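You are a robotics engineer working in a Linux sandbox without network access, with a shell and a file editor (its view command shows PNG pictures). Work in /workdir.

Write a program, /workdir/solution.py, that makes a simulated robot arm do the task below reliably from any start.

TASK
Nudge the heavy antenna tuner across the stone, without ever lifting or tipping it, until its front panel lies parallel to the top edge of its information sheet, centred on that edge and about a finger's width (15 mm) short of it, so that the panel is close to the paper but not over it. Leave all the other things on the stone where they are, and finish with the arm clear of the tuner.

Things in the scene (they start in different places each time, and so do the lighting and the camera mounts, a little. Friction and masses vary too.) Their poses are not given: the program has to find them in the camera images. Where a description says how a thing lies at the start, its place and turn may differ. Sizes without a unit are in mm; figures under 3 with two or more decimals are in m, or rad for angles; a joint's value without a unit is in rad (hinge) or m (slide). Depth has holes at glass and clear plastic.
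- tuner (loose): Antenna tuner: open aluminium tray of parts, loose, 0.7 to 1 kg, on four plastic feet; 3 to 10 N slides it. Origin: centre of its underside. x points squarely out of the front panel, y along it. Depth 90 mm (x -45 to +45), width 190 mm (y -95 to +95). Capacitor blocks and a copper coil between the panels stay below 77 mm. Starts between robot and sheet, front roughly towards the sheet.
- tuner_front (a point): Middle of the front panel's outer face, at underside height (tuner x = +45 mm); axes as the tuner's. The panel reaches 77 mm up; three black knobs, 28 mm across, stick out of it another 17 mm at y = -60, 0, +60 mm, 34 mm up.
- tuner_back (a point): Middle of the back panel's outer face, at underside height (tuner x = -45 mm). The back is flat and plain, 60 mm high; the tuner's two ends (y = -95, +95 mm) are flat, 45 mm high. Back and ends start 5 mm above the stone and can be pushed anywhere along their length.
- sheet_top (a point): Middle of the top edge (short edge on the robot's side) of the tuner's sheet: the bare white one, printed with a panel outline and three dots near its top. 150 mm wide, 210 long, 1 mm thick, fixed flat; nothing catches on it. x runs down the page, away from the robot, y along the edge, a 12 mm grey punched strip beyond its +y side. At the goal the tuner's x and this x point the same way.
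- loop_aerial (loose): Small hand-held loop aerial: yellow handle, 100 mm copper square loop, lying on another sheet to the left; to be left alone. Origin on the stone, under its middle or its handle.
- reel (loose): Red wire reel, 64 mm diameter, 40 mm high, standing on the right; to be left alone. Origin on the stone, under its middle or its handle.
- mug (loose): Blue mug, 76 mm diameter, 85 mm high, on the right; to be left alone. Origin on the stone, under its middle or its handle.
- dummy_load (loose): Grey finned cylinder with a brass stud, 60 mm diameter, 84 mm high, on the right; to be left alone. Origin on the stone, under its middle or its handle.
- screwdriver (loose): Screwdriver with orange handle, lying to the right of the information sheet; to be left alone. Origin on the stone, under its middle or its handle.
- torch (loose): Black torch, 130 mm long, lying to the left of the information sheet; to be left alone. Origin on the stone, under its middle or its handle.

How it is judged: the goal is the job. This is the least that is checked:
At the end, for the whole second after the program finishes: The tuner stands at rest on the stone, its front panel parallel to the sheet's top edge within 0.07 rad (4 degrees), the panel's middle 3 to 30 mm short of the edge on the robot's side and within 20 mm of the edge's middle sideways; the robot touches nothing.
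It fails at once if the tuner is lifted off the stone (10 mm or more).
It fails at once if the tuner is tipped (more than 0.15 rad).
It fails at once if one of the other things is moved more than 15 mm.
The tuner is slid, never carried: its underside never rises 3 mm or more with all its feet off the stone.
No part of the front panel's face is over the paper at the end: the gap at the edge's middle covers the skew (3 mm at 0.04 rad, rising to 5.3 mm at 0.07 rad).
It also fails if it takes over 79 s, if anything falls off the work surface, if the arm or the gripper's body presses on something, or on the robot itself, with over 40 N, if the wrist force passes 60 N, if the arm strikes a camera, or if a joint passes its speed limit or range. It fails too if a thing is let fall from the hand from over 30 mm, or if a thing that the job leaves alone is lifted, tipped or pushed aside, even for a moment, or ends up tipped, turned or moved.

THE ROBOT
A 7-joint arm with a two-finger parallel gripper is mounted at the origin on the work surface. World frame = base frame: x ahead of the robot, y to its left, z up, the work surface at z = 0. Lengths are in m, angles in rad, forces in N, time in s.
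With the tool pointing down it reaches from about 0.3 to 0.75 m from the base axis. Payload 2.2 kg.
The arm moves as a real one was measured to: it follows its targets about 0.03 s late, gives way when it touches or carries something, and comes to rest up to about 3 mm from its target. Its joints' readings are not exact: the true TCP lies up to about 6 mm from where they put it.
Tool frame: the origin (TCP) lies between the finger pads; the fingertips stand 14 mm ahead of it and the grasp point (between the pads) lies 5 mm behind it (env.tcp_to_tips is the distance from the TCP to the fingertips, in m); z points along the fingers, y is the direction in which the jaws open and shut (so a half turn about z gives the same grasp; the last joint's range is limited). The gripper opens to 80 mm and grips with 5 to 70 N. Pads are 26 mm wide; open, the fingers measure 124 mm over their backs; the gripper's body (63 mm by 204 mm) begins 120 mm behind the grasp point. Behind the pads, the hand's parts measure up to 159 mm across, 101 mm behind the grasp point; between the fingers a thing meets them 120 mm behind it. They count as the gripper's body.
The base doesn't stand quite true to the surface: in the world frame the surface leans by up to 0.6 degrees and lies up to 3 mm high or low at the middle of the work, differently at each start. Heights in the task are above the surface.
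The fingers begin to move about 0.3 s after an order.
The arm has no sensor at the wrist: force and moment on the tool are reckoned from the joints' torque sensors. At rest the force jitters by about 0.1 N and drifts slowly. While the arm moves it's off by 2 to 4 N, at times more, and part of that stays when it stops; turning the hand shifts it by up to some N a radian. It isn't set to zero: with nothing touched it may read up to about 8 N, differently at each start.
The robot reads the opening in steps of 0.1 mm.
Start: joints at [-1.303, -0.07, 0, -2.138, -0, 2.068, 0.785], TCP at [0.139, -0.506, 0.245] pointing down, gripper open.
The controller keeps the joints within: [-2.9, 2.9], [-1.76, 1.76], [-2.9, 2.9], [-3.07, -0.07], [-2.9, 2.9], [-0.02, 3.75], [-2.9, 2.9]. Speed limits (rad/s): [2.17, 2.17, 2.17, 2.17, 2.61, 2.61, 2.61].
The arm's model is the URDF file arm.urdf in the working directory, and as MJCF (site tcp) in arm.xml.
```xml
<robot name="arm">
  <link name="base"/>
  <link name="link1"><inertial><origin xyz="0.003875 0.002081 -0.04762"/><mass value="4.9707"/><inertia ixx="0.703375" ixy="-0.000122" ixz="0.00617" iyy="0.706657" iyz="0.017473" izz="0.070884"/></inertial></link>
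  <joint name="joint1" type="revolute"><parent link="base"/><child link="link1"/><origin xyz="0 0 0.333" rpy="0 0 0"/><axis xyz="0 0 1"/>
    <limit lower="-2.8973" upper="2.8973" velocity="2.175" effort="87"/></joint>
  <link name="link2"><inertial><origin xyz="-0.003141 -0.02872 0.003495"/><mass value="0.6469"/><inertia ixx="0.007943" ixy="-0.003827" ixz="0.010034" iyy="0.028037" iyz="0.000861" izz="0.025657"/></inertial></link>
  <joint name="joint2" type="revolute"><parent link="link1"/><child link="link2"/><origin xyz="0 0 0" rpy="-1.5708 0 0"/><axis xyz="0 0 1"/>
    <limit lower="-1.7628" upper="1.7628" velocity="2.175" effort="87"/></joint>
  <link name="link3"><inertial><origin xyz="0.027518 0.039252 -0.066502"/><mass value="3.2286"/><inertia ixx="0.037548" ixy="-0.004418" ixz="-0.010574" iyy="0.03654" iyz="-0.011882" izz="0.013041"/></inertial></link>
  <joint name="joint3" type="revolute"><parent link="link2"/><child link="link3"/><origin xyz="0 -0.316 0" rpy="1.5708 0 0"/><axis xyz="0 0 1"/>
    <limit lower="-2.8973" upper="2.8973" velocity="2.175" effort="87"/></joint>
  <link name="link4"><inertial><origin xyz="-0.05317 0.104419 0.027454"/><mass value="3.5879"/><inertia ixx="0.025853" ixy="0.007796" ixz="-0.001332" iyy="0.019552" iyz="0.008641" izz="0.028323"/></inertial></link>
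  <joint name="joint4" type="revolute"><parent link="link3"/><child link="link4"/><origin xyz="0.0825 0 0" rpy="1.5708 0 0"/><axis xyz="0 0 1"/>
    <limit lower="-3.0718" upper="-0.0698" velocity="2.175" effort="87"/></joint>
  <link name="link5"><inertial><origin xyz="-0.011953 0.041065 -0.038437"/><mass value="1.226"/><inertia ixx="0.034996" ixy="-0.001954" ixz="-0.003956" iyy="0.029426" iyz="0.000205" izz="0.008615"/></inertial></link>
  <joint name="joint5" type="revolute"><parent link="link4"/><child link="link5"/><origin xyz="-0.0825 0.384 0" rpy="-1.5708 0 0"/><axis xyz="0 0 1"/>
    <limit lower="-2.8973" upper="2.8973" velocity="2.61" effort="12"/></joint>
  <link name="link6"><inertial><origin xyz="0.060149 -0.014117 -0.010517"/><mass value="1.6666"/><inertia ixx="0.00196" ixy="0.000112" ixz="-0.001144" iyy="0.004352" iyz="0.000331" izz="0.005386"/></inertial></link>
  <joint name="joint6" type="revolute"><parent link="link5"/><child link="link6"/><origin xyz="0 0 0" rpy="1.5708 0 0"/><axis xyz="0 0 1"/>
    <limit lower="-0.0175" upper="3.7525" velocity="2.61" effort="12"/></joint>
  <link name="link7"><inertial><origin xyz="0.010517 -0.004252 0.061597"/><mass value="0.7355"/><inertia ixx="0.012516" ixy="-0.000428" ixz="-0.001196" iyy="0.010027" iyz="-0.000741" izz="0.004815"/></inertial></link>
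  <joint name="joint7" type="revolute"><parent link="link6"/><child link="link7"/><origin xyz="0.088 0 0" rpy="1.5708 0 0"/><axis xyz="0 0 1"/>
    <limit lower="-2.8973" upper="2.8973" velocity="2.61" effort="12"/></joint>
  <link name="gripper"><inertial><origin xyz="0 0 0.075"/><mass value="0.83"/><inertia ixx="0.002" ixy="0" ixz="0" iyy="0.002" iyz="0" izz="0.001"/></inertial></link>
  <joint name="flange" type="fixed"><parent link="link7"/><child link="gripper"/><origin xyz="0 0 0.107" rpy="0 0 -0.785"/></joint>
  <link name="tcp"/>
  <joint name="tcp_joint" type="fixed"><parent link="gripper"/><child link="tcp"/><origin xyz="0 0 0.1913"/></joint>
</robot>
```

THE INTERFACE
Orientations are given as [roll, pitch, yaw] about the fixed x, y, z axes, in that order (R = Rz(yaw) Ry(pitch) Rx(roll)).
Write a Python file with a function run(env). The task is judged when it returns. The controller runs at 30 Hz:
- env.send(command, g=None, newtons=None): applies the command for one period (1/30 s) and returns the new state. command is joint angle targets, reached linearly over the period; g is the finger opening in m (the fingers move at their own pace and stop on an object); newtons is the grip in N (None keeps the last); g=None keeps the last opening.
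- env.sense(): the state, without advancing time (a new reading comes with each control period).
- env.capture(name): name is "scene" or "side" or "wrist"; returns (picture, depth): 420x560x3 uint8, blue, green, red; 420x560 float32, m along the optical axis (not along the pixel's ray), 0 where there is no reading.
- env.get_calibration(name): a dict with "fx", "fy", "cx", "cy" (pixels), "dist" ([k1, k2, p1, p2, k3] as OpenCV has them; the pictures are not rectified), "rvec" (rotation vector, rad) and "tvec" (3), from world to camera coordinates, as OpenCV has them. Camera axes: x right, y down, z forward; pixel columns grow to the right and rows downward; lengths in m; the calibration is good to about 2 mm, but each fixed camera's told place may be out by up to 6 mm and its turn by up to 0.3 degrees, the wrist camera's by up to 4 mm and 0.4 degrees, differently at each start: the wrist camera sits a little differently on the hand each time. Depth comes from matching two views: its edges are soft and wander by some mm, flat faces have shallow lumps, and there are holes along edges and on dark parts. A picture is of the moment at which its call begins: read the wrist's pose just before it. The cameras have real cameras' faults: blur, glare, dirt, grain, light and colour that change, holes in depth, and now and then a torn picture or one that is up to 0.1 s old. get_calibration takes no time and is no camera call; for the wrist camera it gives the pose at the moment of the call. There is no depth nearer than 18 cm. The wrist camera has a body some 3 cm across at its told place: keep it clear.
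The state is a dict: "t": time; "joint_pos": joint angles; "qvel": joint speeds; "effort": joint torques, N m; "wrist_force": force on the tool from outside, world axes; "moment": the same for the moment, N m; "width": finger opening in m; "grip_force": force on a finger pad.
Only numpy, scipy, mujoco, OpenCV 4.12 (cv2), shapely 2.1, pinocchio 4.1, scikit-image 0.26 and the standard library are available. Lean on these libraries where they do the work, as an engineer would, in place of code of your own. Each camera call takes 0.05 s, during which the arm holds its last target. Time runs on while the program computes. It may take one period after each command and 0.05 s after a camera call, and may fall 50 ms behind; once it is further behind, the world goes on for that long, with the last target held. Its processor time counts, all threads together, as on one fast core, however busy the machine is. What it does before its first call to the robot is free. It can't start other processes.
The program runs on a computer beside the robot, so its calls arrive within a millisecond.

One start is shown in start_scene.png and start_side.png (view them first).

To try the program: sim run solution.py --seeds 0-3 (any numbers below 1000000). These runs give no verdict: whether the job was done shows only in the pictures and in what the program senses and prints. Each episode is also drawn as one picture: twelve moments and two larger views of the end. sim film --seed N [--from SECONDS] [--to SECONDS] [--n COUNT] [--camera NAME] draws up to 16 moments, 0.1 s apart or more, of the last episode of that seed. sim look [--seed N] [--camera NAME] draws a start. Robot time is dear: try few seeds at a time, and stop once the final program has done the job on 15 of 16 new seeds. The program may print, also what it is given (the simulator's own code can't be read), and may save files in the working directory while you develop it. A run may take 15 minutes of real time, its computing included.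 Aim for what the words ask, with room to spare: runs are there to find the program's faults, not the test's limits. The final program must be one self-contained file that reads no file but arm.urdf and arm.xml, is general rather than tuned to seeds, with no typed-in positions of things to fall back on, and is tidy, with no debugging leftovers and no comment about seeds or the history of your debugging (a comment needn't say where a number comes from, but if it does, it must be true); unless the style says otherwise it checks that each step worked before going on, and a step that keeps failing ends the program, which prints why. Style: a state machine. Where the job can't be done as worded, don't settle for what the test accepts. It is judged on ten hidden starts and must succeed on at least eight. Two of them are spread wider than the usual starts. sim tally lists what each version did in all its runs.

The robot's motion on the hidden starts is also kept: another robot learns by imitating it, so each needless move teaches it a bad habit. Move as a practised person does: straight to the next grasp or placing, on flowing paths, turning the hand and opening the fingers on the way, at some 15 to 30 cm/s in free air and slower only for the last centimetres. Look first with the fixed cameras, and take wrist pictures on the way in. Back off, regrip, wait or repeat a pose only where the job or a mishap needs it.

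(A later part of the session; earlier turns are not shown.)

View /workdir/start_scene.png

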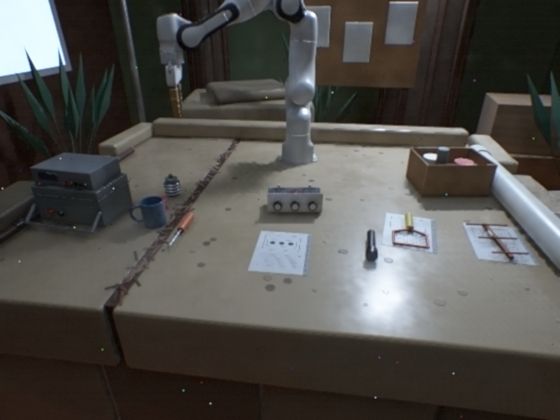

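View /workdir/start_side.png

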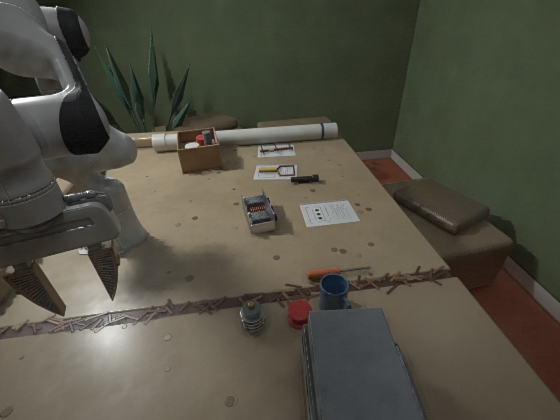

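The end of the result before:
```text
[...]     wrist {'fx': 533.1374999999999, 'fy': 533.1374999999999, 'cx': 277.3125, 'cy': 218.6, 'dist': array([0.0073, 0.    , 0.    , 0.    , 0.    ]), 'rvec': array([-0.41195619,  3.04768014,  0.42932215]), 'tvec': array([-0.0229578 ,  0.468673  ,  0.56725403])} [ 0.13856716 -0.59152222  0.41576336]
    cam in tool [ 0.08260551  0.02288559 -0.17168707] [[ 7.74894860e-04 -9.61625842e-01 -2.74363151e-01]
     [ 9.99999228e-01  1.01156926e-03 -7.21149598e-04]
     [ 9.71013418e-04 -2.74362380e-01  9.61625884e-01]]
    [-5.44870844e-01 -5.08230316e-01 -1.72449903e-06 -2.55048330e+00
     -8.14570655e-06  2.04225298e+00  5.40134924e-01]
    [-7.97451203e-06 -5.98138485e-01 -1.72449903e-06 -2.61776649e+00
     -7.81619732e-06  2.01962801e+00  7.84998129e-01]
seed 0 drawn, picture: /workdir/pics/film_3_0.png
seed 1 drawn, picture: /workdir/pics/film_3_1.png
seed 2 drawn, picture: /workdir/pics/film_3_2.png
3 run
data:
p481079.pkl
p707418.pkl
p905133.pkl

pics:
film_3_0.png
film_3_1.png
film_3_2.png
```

```bash
cd /workdir; cat > v.py <<'E'
import pickle,glob,cv2,numpy as np
rows=[]
for f in sorted(glob.glob('data/p*.pkl')):
    o=pickle.load(open(f,'rb'))
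    def dv(d): 
        v=cv2.applyColorMap(np.clip((d-.3)/.3*255,0,255).astype('u1'),cv2.COLORMAP_TURBO); v[d==0]=0; return v
    rows.append(np.hstack([o['w0'][0],o['w1'][0],dv(o['w1'][1])]))
cv2.imwrite('a.png',np.vstack(rows))
E
python3 v.py
```

View /workdir/a.png

View /workdir/pics/film_3_0.png

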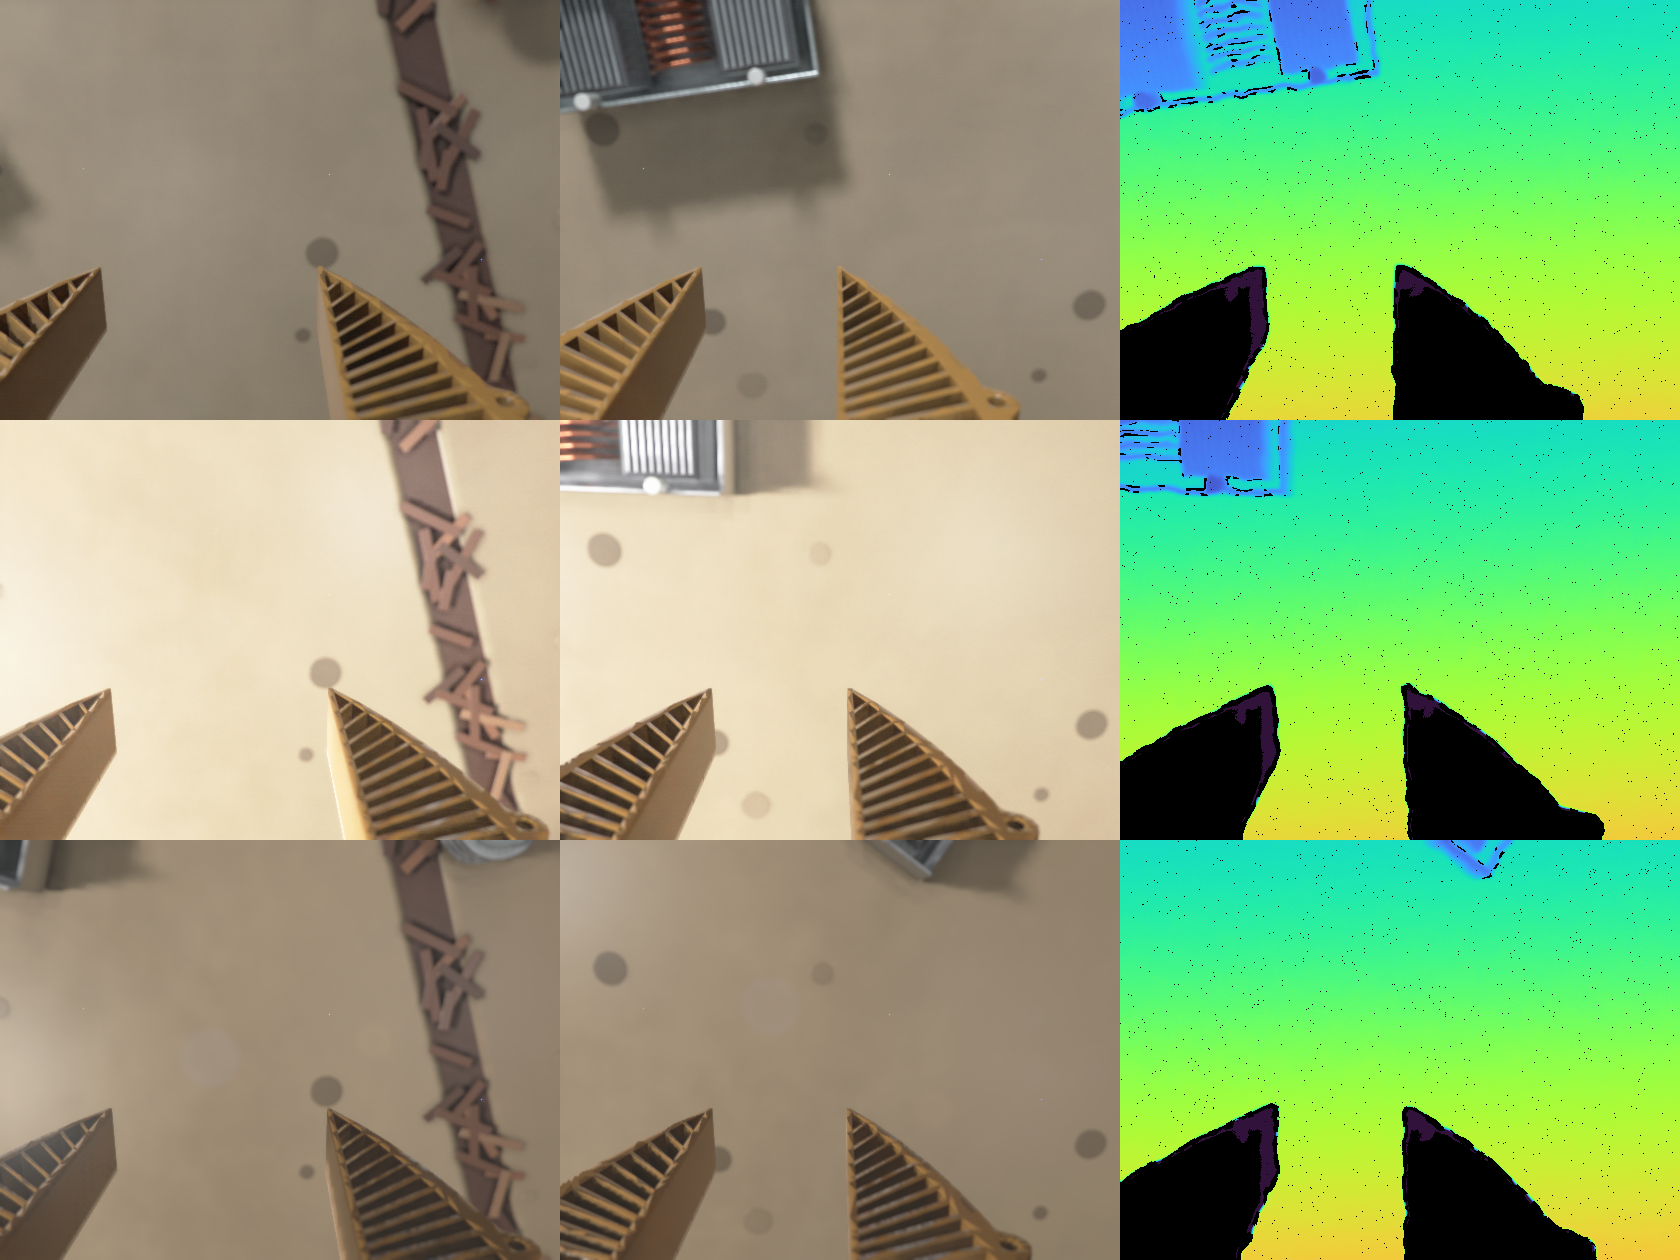

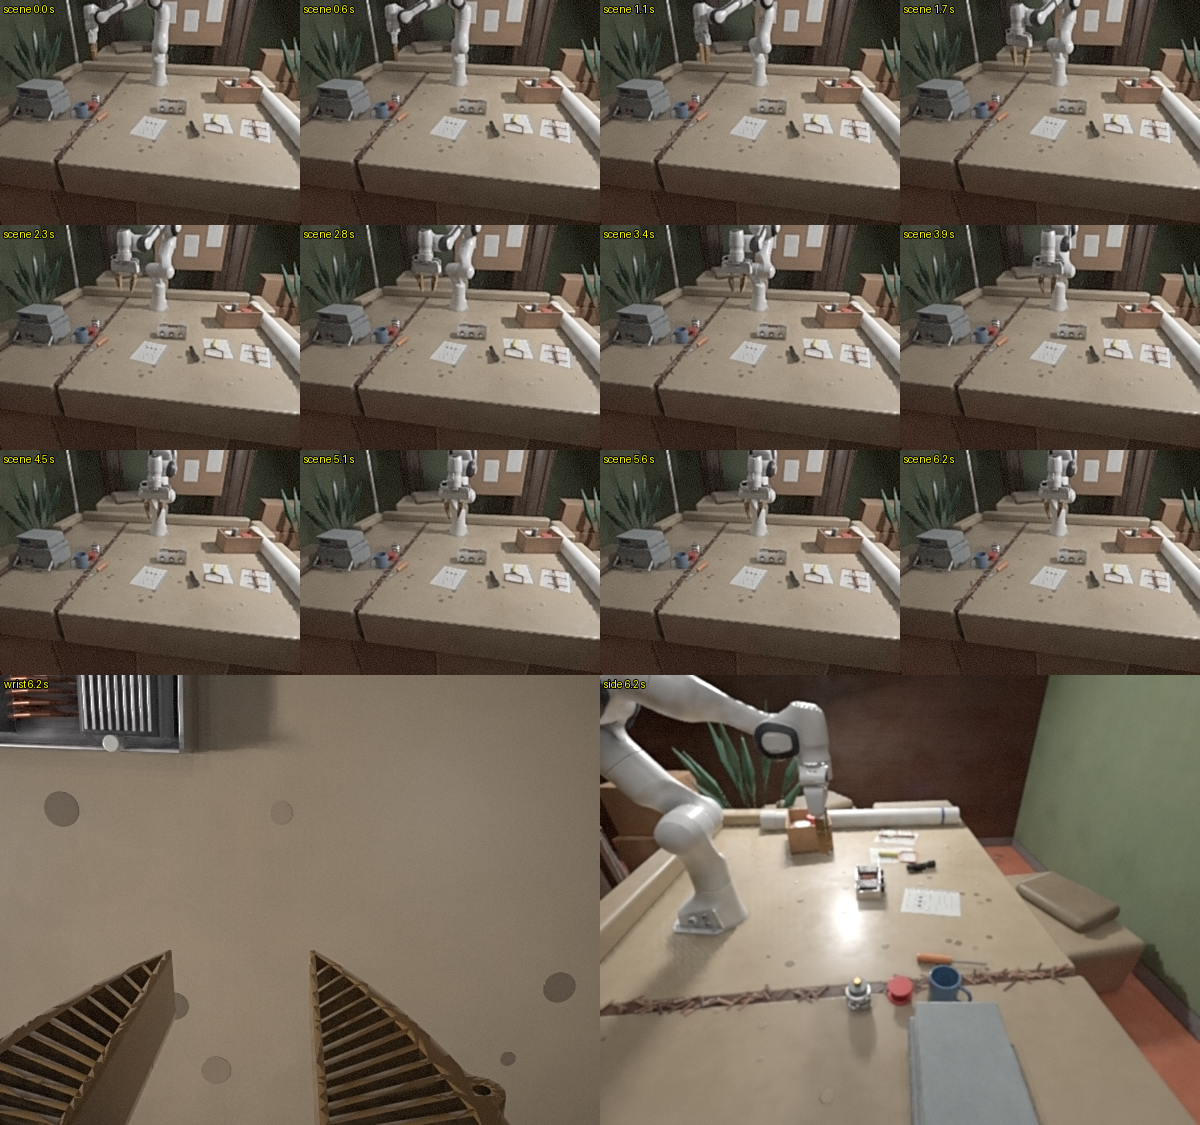

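```bash
cd /workdir; cat > v.py <<'E'
import pickle,glob,cv2,numpy as np
def K(c): return np.array([[c['fx'],0,c['cx']],[0,c['fy'],c['cy']],[0,0,1]])
def cloud(de,c):
    v,u=np.mgrid[:420,:560]; n=cv2.undistortPoints(np.c_[u.ravel(),v.ravel()].astype('f4')[:,None],K(c),c['dist'])[:,0]
    P=np.c_[n,np.ones(len(n))]*de.reshape(-1,1); R=cv2.Rodrigues(c['rvec'])[0]
    return ((P-c['tvec'])@R)[de.ravel()>0]
if __name__=='__main__':
  rows=[]
  X,Y=np.meshgrid(1.05-np.arange(400)*.002,.45-np.arange(450)*.002,indexing='ij')
  for f in sorted(glob.glob('data/p*.pkl')):
    o=pickle.load(open(f,'rb')); r=[]
    for n in ['scene','side']:
        im,de,c,s=o[n]
        uv=cv2.projectPoints(np.c_[X.ravel(),Y.ravel(),0*X.ravel()],c['rvec'],c['tvec'],K(c),c['dist'])[0].reshape(400,450,2).astype('f4')
        r.append(cv2.remap(im,uv,None,cv2.INTER_CUBIC))
        P=cloud(de,c); P=P[np.argsort(P[:,2])]; H=np.zeros((400,450,3),'u1')
        i=((1.05-P[:,0])/.002).astype(int); j=((.45-P[:,1])/.002).astype(int); k=(i>=0)&(i<400)&(j>=0)&(j<450)&(P[:,2]<.2)
        H[i[k],j[k]]=cv2.applyColorMap(np.clip((P[k,2]+.02)/.11*255,0,255).astype('u1'),cv2.COLORMAP_TURBO)[:,0]
        r.append(H)
    rows.append(np.hstack(r))
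  cv2.imwrite('a.png',np.vstack(rows))
E
python3 v.py; for s in 3 4 5 6 7 8 9 10 11 12 13 14; do sim look --seed $s --camera side; done; ls pics
```

View /workdir/a.png

```text
picture: /workdir/pics/look_1.png
picture: /workdir/pics/look_2.png
picture: /workdir/pics/look_3.png
picture: /workdir/pics/look_4.png
picture: /workdir/pics/look_5.png
picture: /workdir/pics/look_6.png
picture: /workdir/pics/look_7.png
picture: /workdir/pics/look_8.png
picture: /workdir/pics/look_9.png
picture: /workdir/pics/look_10.png
picture: /workdir/pics/look_11.png
picture: /workdir/pics/look_12.png
film_3_0.png
film_3_1.png
film_3_2.png
look_1.png
look_10.png
look_11.png
look_12.png
look_2.png
look_3.png
look_4.png
look_5.png
look_6.png
look_7.png
look_8.png
look_9.png
```

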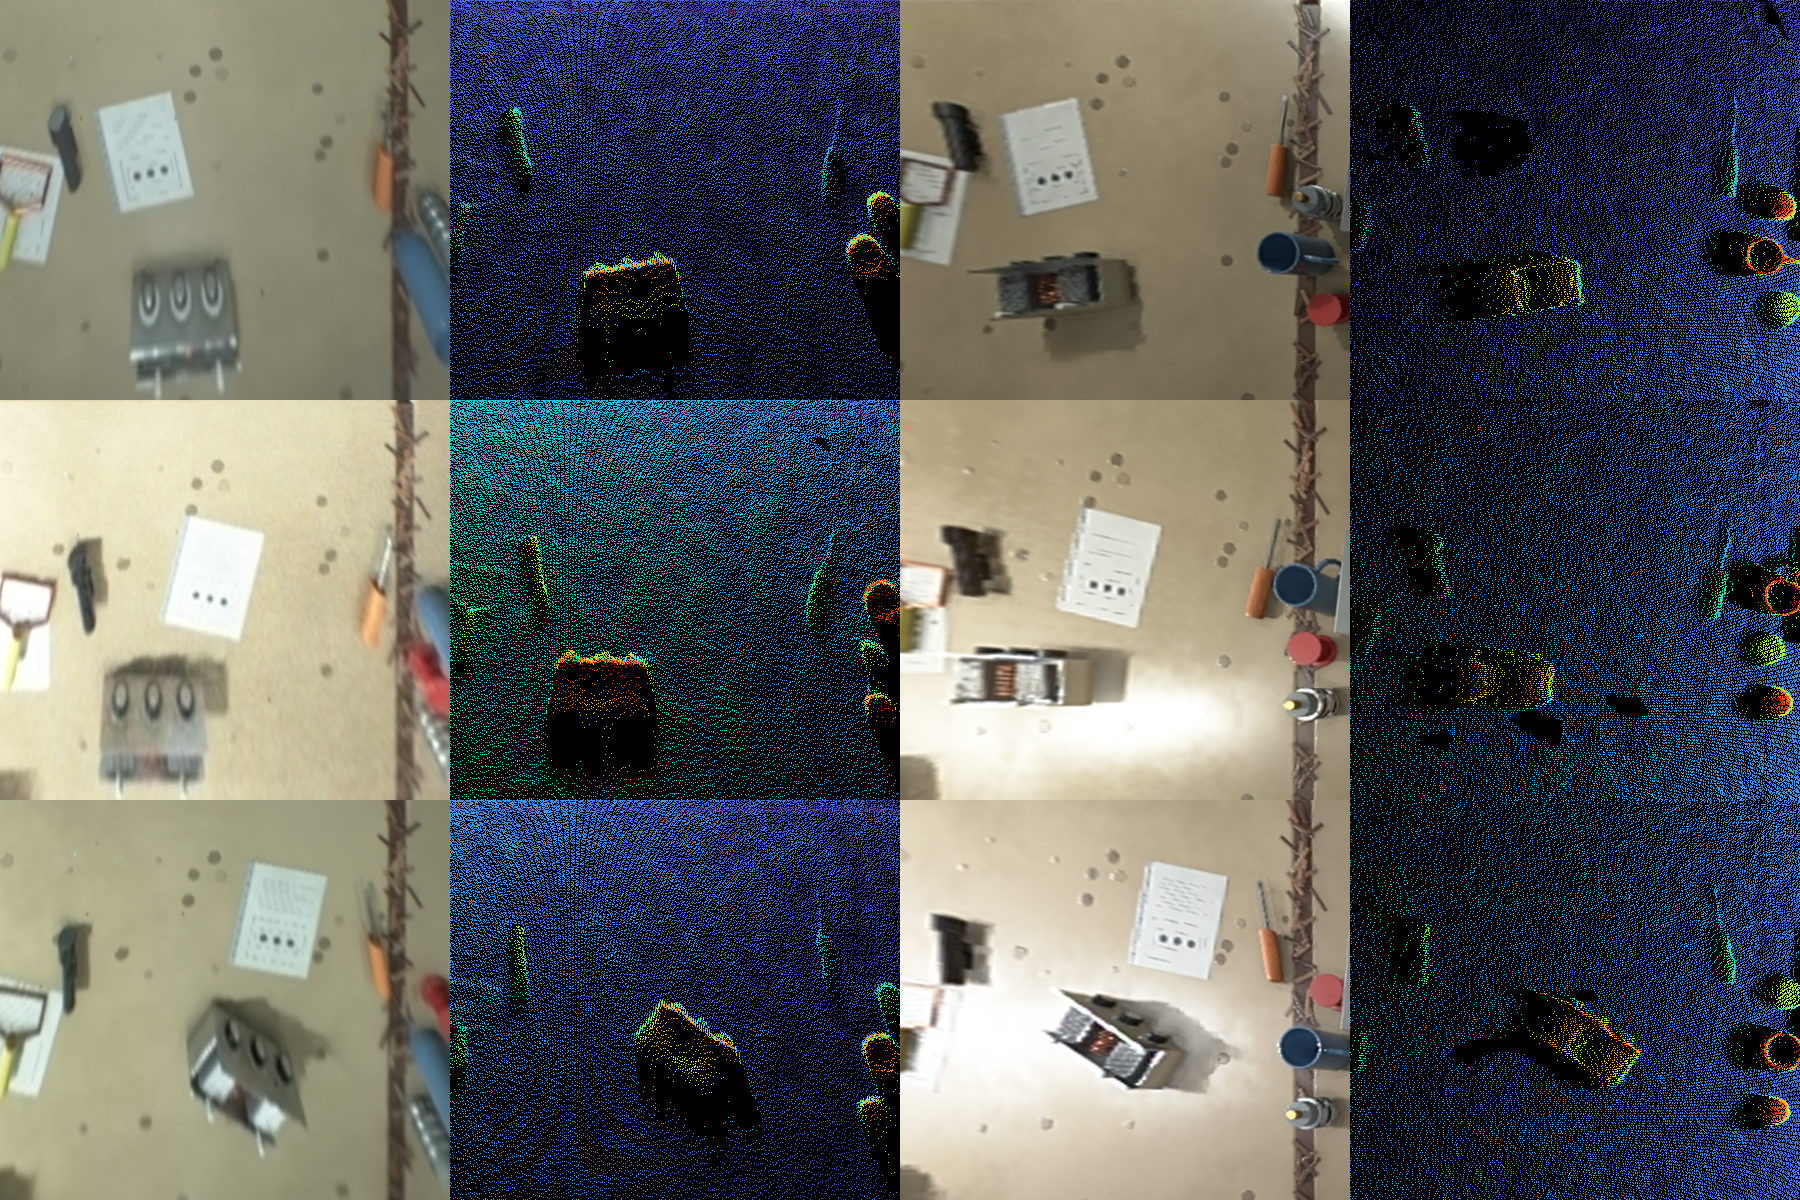

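```bash
cd /workdir; cat > probe2.py <<'E'
import pickle
def run(env):
    out={}
    for k,n in [('scene','scene'),('side','side')]:
        s=env.sense(); c=env.get_calibration(n); im,de=env.capture(n); out[k]=(im,de,c,s)
    f='data/f%d.pkl'%(int(abs(out['scene'][2]['tvec'][0])*1e7)); print(f)
    pickle.dump(out,open(f,'wb'))
E
sim run probe2.py --seeds 3-22 | grep data/ | awk '{print "mv",$1,"data/s" sprintf("%03d",NR+2) ".pkl"}' | sh
cat > v2.py <<'E'
from v import *
r=[]
X,Y=np.meshgrid(1.0-np.arange(300)*.0025,.45-np.arange(360)*.0025,indexing='ij')
for f in sorted(glob.glob('data/s*.pkl')):
    im,de,c,s=pickle.load(open(f,'rb'))['side']
    uv=cv2.projectPoints(np.c_[X.ravel(),Y.ravel(),0*X.ravel()],c['rvec'],c['tvec'],K(c),c['dist'])[0].reshape(300,360,2).astype('f4')
    r.append(cv2.remap(im,uv,None,cv2.INTER_CUBIC))
cv2.imwrite('a.png',np.vstack([np.hstack(r[i:i+5]) for i in range(0,20,5)]))
E
python3 v2.py
```

View /workdir/a.png

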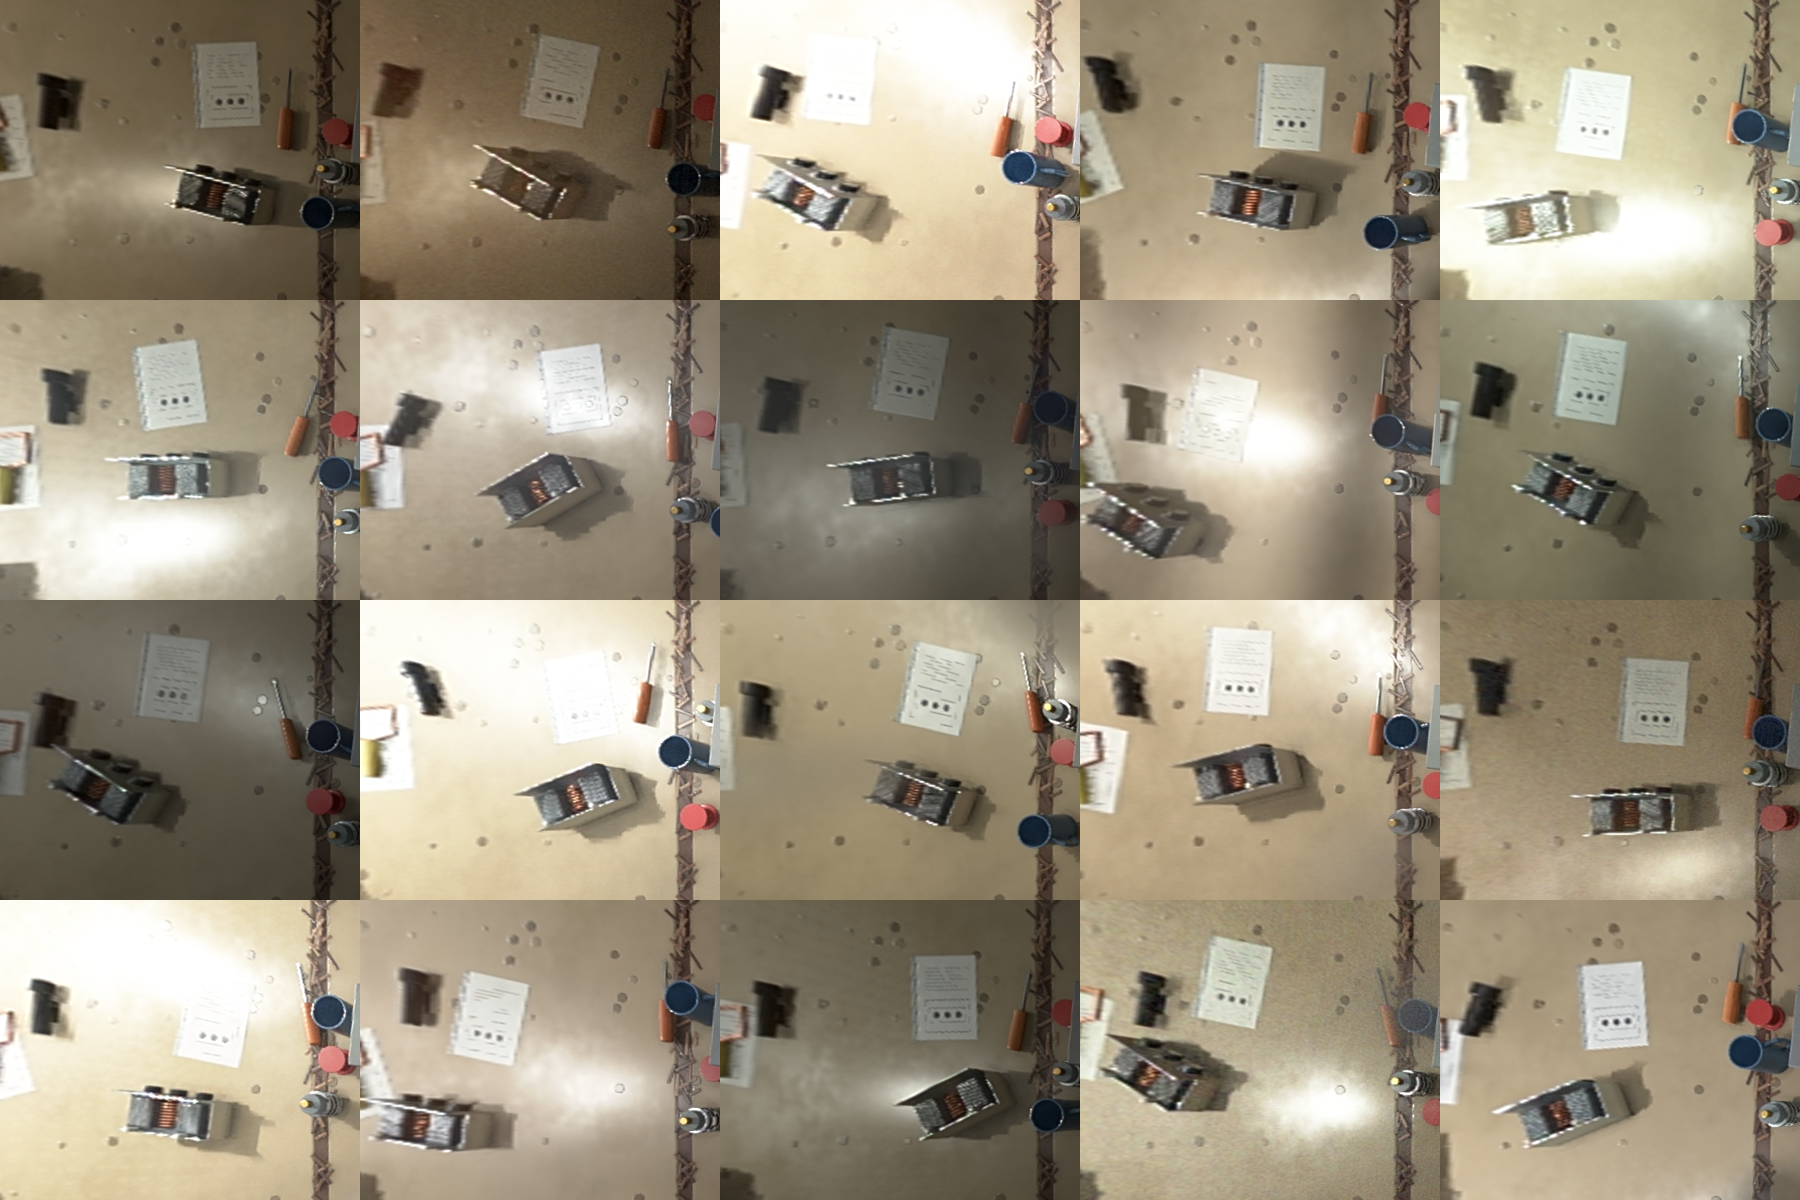

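```bash
cd /workdir; cat > p1.py <<'E'
"""Push the antenna tuner up to its information sheet.

The open fingertips make a two-point contact low on one face of the tuner. As long as the
push stays inside the friction cone and its line of action passes between the tips, the
tuner moves as if fixed to the hand, so it can be steered along an arc. One arc on the back
usually does the job; a large sideways offset is first taken out by a push on one end.

States: SURVEY -> APPROACH -> PUSH -> (APPROACH -> PUSH ...) -> VERIFY -> DONE or FAILED.
Planar poses are arrays (x, y, yaw) in the world frame.
"""
from dataclasses import dataclass
from enum import Enum, auto

import cv2
import mujoco
import numpy as np
from scipy import ndimage
from scipy.interpolate import BPoly, CubicHermiteSpline
from scipy.optimize import least_squares
from scipy.spatial import cKDTree
from scipy.spatial.transform import Rotation

cv2.setNumThreads(1)

# The tuner and the sheet.
HALF_DEPTH, HALF_WIDTH = 0.045, 0.095
FRONT_HEIGHT, BACK_HEIGHT, END_HEIGHT = 0.077, 0.060, 0.045
KNOB_LENGTH = 0.017
SHEET_HALF_WIDTH, SHEET_LENGTH, STRIP_WIDTH = 0.075, 0.210, 0.012
GAP = 0.015

# Top-down map of the part of the stone that is searched.
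MAP_ORIGIN, MAP_SHAPE, MAP_CELL = np.array([0.2, -0.5]), (220, 250), 0.004


class StepFailed(Exception):
    """A step cannot be completed; the message says why."""


# ---------------------------------------------------------------- planar geometry

def rotate(xy, angle):
    xy = np.asarray(xy, float)
    c, s = np.cos(angle), np.sin(angle)
    return np.stack([c * xy[..., 0] - s * xy[..., 1], s * xy[..., 0] + c * xy[..., 1]], -1)


def to_world(pose, xy):
    return pose[..., :2] + rotate(xy, pose[..., 2])


def to_local(pose, xy):
    return rotate(xy - pose[..., :2], -pose[..., 2])


def with_third(xy, third):
    """Append a height or a yaw to planar points."""
    return np.concatenate([xy, np.broadcast_to(third, xy.shape[:-1])[..., None]], -1)


def relative(frame, pose):
    return with_third(to_local(frame, pose[..., :2]), pose[..., 2] - frame[..., 2])


def grid(*axes):
    return np.stack(np.meshgrid(*axes, indexing="ij"), -1)


# ---------------------------------------------------------------- perception

class View:
    """One picture with its depth and calibration."""

    def __init__(self, calibration, picture, depth):
        c = calibration
        self.picture, self.depth = picture, depth
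        self.matrix = np.array([[c["fx"], 0, c["cx"]], [0, c["fy"], c["cy"]], [0, 0, 1]])
        self.dist = np.asarray(c["dist"], float)
        self.rotation = Rotation.from_rotvec(np.array(c["rvec"])).as_matrix()
        self.centre = -self.rotation.T @ c["tvec"]

    def pixels(self, points):
        """Pixel (column, row) of world points, with radial distortion."""
        local = (points - self.centre) @ self.rotation.T
        xy = local[..., :2] / local[..., 2:]
        r2 = (xy ** 2).sum(-1, keepdims=True)
        k1, k2, _, _, k3 = self.dist
        xy = xy * (1 + r2 * (k1 + r2 * (k2 + r2 * k3)))
        return (xy * self.matrix.diagonal()[:2] + self.matrix[:2, 2]).astype(np.float32)

    def whiteness(self, xy):
        """Log of the blue channel at points on the stone, where paper stands out best."""
        blue = np.log(self.picture[..., 0].astype(np.float32) + 10)
        return cv2.remap(blue, self.pixels(with_third(xy, 0.0)), None, cv2.INTER_LINEAR,
                         borderMode=cv2.BORDER_REPLICATE)

    def cloud(self, step, max_slope):
        """World points, with the depth rescaled so that the stone lies at z = 0.

        Pixels where depth changes faster than max_slope are smeared edges and are dropped.
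        """
        spread = cv2.morphologyEx(self.depth, cv2.MORPH_GRADIENT, np.ones((3, 3), np.uint8))
        good = spread < max_slope * 2 * self.depth / self.matrix[0, 0]
        rows, cols = np.multiply(np.nonzero(good[::step, ::step]), step)
        pixels = np.stack([cols, rows], -1).astype(np.float32)[:, None]
        xy = cv2.undistortPoints(pixels, self.matrix, self.dist)[:, 0]
        rays = (with_third(xy, 1.0) * self.depth[rows, cols, None]) @ self.rotation
        points = self.centre + rays
        cells = (points[:, :2] - MAP_ORIGIN) / MAP_CELL
        stone = points[((cells > 0) & (cells < MAP_SHAPE)).all(1) & (abs(points[:, 2]) < 0.04)][::7]
        plane = np.array([0, 0, np.median(stone[:, 2])])
        basis = with_third(stone[:, :2], 1.0)
        for band in (0.012, 0.006, 0.004):
            near = abs(basis @ plane - stone[:, 2]) < band
            plane = np.linalg.lstsq(basis[near], stone[near, 2], rcond=None)[0]
        self.plane = plane
        drop = rays[:, :2] @ plane[:2] - rays[:, 2]
        clearance = self.centre[2] - self.centre[:2] @ plane[:2] - plane[2]
        scale = drop / clearance * self.centre[2] / np.maximum(-rays[:, 2], 1e-6)
        return self.centre + rays * scale[:, None]


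def occupancy(points):
    edges = [MAP_ORIGIN[i] + (np.arange(MAP_SHAPE[i] + 1) - 0.5) * MAP_CELL for i in (0, 1)]
    return (np.histogram2d(points[:, 0], points[:, 1], edges)[0] > 0).astype(np.float32)


def best_match(score_at, yaws):
    """Pose and value of the highest peak among the score maps of the given yaws."""
    scores = np.array([score_at(yaw) for yaw in yaws])
    k, *cell = np.unravel_index(scores.argmax(), scores.shape)
    return np.r_[MAP_ORIGIN + np.array(cell) * MAP_CELL, yaws[k]], scores.max()


def find_tuner(points):
    """Rough pose of the raised, free-standing rectangle of the tuner's size, or None."""
    z = points[:, 2]
    raised, bare = occupancy(points[(z > 0.025) & (z < 0.09)]), occupancy(points[z < 0.008])
    evidence = raised - bare - occupancy(points[(z > 0.11) & (z < 0.2)])
    span = np.arange(-36, 37) * MAP_CELL

    def score_at(yaw):
        outside = (abs(rotate(grid(span, span), -yaw)) - [HALF_DEPTH, HALF_WIDTH]).max(-1)
        body = np.clip(1.5 - outside / MAP_CELL, 0, 1)
        ring = ((outside > 0.015) & (outside < 0.035)).astype(float)
        return (cv2.filter2D(evidence, -1, body) - cv2.filter2D(raised, -1, ring)) / body.sum()

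    pose, score = best_match(score_at, np.arange(-1.1, 1.11, 0.05))
    print('tuner score',score)
    return pose if score > 0.12 else None


def find_sheet(views, tuner):
    """Rough pose of the top edge of the bright sheet-sized outline ahead of the tuner, or None."""
    cells = MAP_ORIGIN + grid(*map(np.arange, MAP_SHAPE)) * MAP_CELL
    slope = 0
    for view in views:
        white = cv2.morphologyEx(view.whiteness(cells), cv2.MORPH_CLOSE, np.ones((3, 3), np.uint8))
        gradient = np.stack(np.gradient(cv2.GaussianBlur(white, (0, 0), 1.0)), -1)
        slope = slope + gradient / (np.linalg.norm(gradient, axis=-1, keepdims=True) + 0.02)
    half = np.array([SHEET_LENGTH / 2, SHEET_HALF_WIDTH + STRIP_WIDTH / 2])
    ahead = (cells[..., 0] > tuner[0] + half[0]) & (abs(cells[..., 1] - tuner[1]) < 0.3)
    span = np.arange(-36, 37) * MAP_CELL

    def score_at(yaw):
        outside = (abs(rotate(grid(span, span), -yaw)) - half).max(-1)
        outline = np.gradient(np.clip(0.5 - outside / MAP_CELL, 0, 1))
        match = sum(cv2.filter2D(slope[..., i], -1, outline[i]) for i in (0, 1))
        return ahead * match * MAP_CELL / (4 * half.sum() * len(views))

    middle, score = best_match(score_at, np.arange(-0.6, 0.61, 0.04))
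    print('sheet score',score)
    if score < 0.2:
        return None
    return with_third(to_world(middle, [-half[0], -STRIP_WIDTH / 2]), middle[2])
E
cat > t1.py <<'E'
from p1 import *
import pickle,glob,time
np.set_printoptions(precision=3,suppress=True)
r=[]
G=grid(1.0-np.arange(280)*.0025,.4-np.arange(300)*.0025)
for f in sorted(glob.glob('data/[ps]*.pkl')):
    o=pickle.load(open(f,'rb')); t=time.process_time()
    vs=[View(o[n][2],*o[n][:2]) for n in ('scene','side')]
    P=np.vstack([v.cloud(1,6) for v in vs]); T=find_tuner(P); S=find_sheet(vs,T)
    goal=with_third(to_world(S,[-.06,0]),S[2])
    print(f,T,S,'rel',relative(goal,T),vs[0].plane,vs[1].plane,round(time.process_time()-t,2))
    im=cv2.remap(vs[1].picture,vs[1].pixels(with_third(G,0.)),None,1)
    px=lambda w:np.int32(np.c_[(.4-w[:,1])/.0025,(1-w[:,0])/.0025])
    for p in px(P[(P[:,2]>.025)&(P[:,2]<.09)]):
        if 0<=p[0]<300 and 0<=p[1]<280: im[p[1],p[0]]=(255,255,0)
    cv2.polylines(im,[px(to_world(T,[[-.045,-.095],[.045,-.095],[.045,.095],[-.045,.095]])),px(to_world(S,[[0,-.075],[.21,-.075],[.21,.075],[0,.075]]))],True,(0,0,255))
    r.append(im)
r.append(r[0]*0)
cv2.imwrite('a.png',np.vstack([np.hstack(r[i:i+6]) for i in range(0,24,6)]))
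E
python3 t1.py | paste - - -
```

View /workdir/a.png

```text
tuner score 0.2930225189206613	sheet score 0.734184778505756	data/p481079.pkl [0.484 0.084 0.1  ] [0.639 0.129 0.24 ] rel [-0.102 -0.007 -0.14 ] [-0.007  0.002 -0.001] [-0.011 -0.001  0.002] 1.22
tuner score 0.20424567188788129	sheet score 0.6102189341539977	data/p707418.pkl [0.472 0.148 0.   ] [ 0.605  0.047 -0.24 ] rel [-0.093  0.066  0.24 ] [-0.007  0.01   0.013] [-0.005  0.008  0.006] 1.24
tuner score 0.42370660496382306	sheet score 0.7575102230553986	data/p905133.pkl [ 0.564 -0.028 -0.6  ] [ 0.708 -0.089 -0.2  ] rel [-0.093  0.031 -0.4  ] [ 0.001  0.012 -0.004] [ 0.007  0.009 -0.003] 1.21
tuner score 0.4449157864759907	sheet score 0.7929256366145226	data/s003.pkl [ 0.512 -0.144 -0.3  ] [ 0.687 -0.122  0.04 ] rel [-0.116 -0.015 -0.34 ] [ 0.01   0.001 -0.01 ] [ 0.011 -0.002 -0.014] 1.2
tuner score 0.3507607238635875	sheet score 0.7050317782227711	data/s004.pkl [ 0.532 -0.02  -0.45 ] [ 0.693 -0.033 -0.24 ] rel [-0.099 -0.026 -0.21 ] [-0.009 -0.001  0.013] [-0.009  0.001  0.007] 1.19
tuner score 0.3570945971115086	sheet score 0.5823806809481754	data/s005.pkl [ 0.512  0.144 -0.5  ] [ 0.695  0.151 -0.12 ] rel [-0.121 -0.028 -0.38 ] [-0.004  0.007  0.003] [0.001 0.012 0.001] 1.23
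tuner score 0.3835718581361248	sheet score 0.7421656321453792	data/s006.pkl [ 0.496 -0.044 -0.2  ] [ 0.627 -0.078 -0.08 ] rel [-0.073  0.023 -0.12 ] [-0.006  0.002  0.005] [-0.004  0.002  0.006] 1.17
tuner score 0.2106762859251858	sheet score 0.7202005194079492	data/s007.pkl [0.448 0.156 0.2  ] [ 0.607  0.071 -0.16 ] rel [-0.111  0.059  0.36 ] [0.    0.009 0.006] [0.004 0.009 0.001] 1.1
tuner score 0.3539699690278726	sheet score 0.6530361790810862	data/s008.pkl [ 0.564 -0.028 -0.05 ] [0.689 0.009 0.16 ] rel [-0.07  -0.017 -0.21 ] [-0.002 -0.004 -0.001] [-0.005 -0.003  0.   ] 1.09
tuner score 0.43037989528310994	sheet score 0.6199378159738356	data/s009.pkl [ 0.524 -0.052  0.5  ] [ 0.677 -0.103  0.16 ] rel [-0.083  0.074  0.34 ] [-0.007  0.     0.003] [-0.009  0.002  0.005] 1.26
tuner score 0.32225253491192496	sheet score 0.72758444534835	data/s010.pkl [ 0.548 -0.04   0.15 ] [ 0.711 -0.017 -0.16 ] rel [-0.098 -0.049  0.31 ] [-0.005  0.006  0.002] [-0.01   0.008  0.011] 1.29
tuner score 0.2962029806010537	sheet score 0.5349951485792795	data/s011.pkl [ 0.456  0.22  -0.5  ] [ 0.608  0.111 -0.2  ] rel [-0.111  0.077 -0.3  ] [-0.    -0.004  0.   ] [ 0.003 -0.001 -0.001] 1.17
tuner score 0.4185373734945278	sheet score 0.7051000351546913	data/s012.pkl [ 0.536  0.064 -0.6  ] [ 0.703  0.083 -0.16 ] rel [-0.102 -0.045 -0.44 ] [ 0.009 -0.007 -0.012] [ 0.006 -0.004 -0.   ] 1.35
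tuner score 0.32434431715039774	sheet score 0.6759931002893755	data/s013.pkl [ 0.532  0.116 -0.6  ] [ 0.703  0.031 -0.12 ] rel [-0.12   0.064 -0.48 ] [-0.005  0.001 -0.002] [-0.011  0.004  0.008] 1.31
tuner score 0.3861127470983166	sheet score 0.5513597079502639	data/s014.pkl [ 0.508 -0.136  0.35 ] [ 0.654 -0.123  0.2  ] rel [-0.086  0.016  0.15 ] [ 0.004  0.001 -0.   ] [ 0.006 -0.005 -0.007] 1.19
tuner score 0.45960347566640064	sheet score 0.7175752712834266	data/s015.pkl [ 0.52  -0.092 -0.45 ] [ 0.681 -0.069 -0.24 ] rel [-0.09  -0.061 -0.21 ] [ 0.002  0.011 -0.011] [-0.001  0.007 -0.005] 1.25
tuner score 0.3721142608439498	sheet score 0.7338964490480321	data/s016.pkl [ 0.564 -0.004  0.25 ] [ 0.719  0.058 -0.08 ] rel [-0.089 -0.075  0.33 ] [-0.004 -0.    -0.001] [ 0.002 -0.005  0.004] 1.31
tuner score 0.3971637299022882	sheet score 0.7634841466462741	data/s017.pkl [ 0.476 -0.088  0.1  ] [ 0.643 -0.082 -0.08 ] rel [-0.106 -0.02   0.18 ] [ 0.004  0.008 -0.003] [0.003 0.006 0.001] 1.33
tuner score 0.3513823873053477	sheet score 0.540430667579815	data/s018.pkl [ 0.476 -0.04  -0.15 ] [ 0.596 -0.073 -0.2  ] rel [-0.064  0.009  0.05 ] [ 0.01   0.004 -0.009] [0.008 0.007 0.002] 1.36
tuner score 0.21262695477774368	sheet score 0.6681484801153983	data/s019.pkl [ 0.444  0.208 -0.2  ] [ 0.597  0.143 -0.24 ] rel [-0.104  0.027  0.04 ] [0.001 0.005 0.002] [ 0.008  0.006 -0.005] 1.32
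tuner score 0.3455447430675205	sheet score 0.7762717463636911	data/s020.pkl [ 0.488 -0.184  0.45 ] [ 0.651 -0.118  0.   ] rel [-0.103 -0.066  0.45 ] [ 0.007 -0.007 -0.004] [ 0.007 -0.008 -0.006] 1.28
tuner score 0.351004313931806	sheet score 0.7584725496589496	data/s021.pkl [ 0.56   0.196 -0.55 ] [ 0.692  0.087 -0.2  ] rel [-0.091  0.081 -0.35 ] [-0.009 -0.001  0.007] [-0.011 -0.003 -0.001] 1.26
tuner score 0.33183095374024735	sheet score 0.7951929364153134	data/s022.pkl [0.464 0.076 0.4  ] [0.632 0.006 0.08 ] rel [-0.102  0.084  0.32 ] [-0.008 -0.001  0.004] [-0.007 -0.     0.009] 1.25
```

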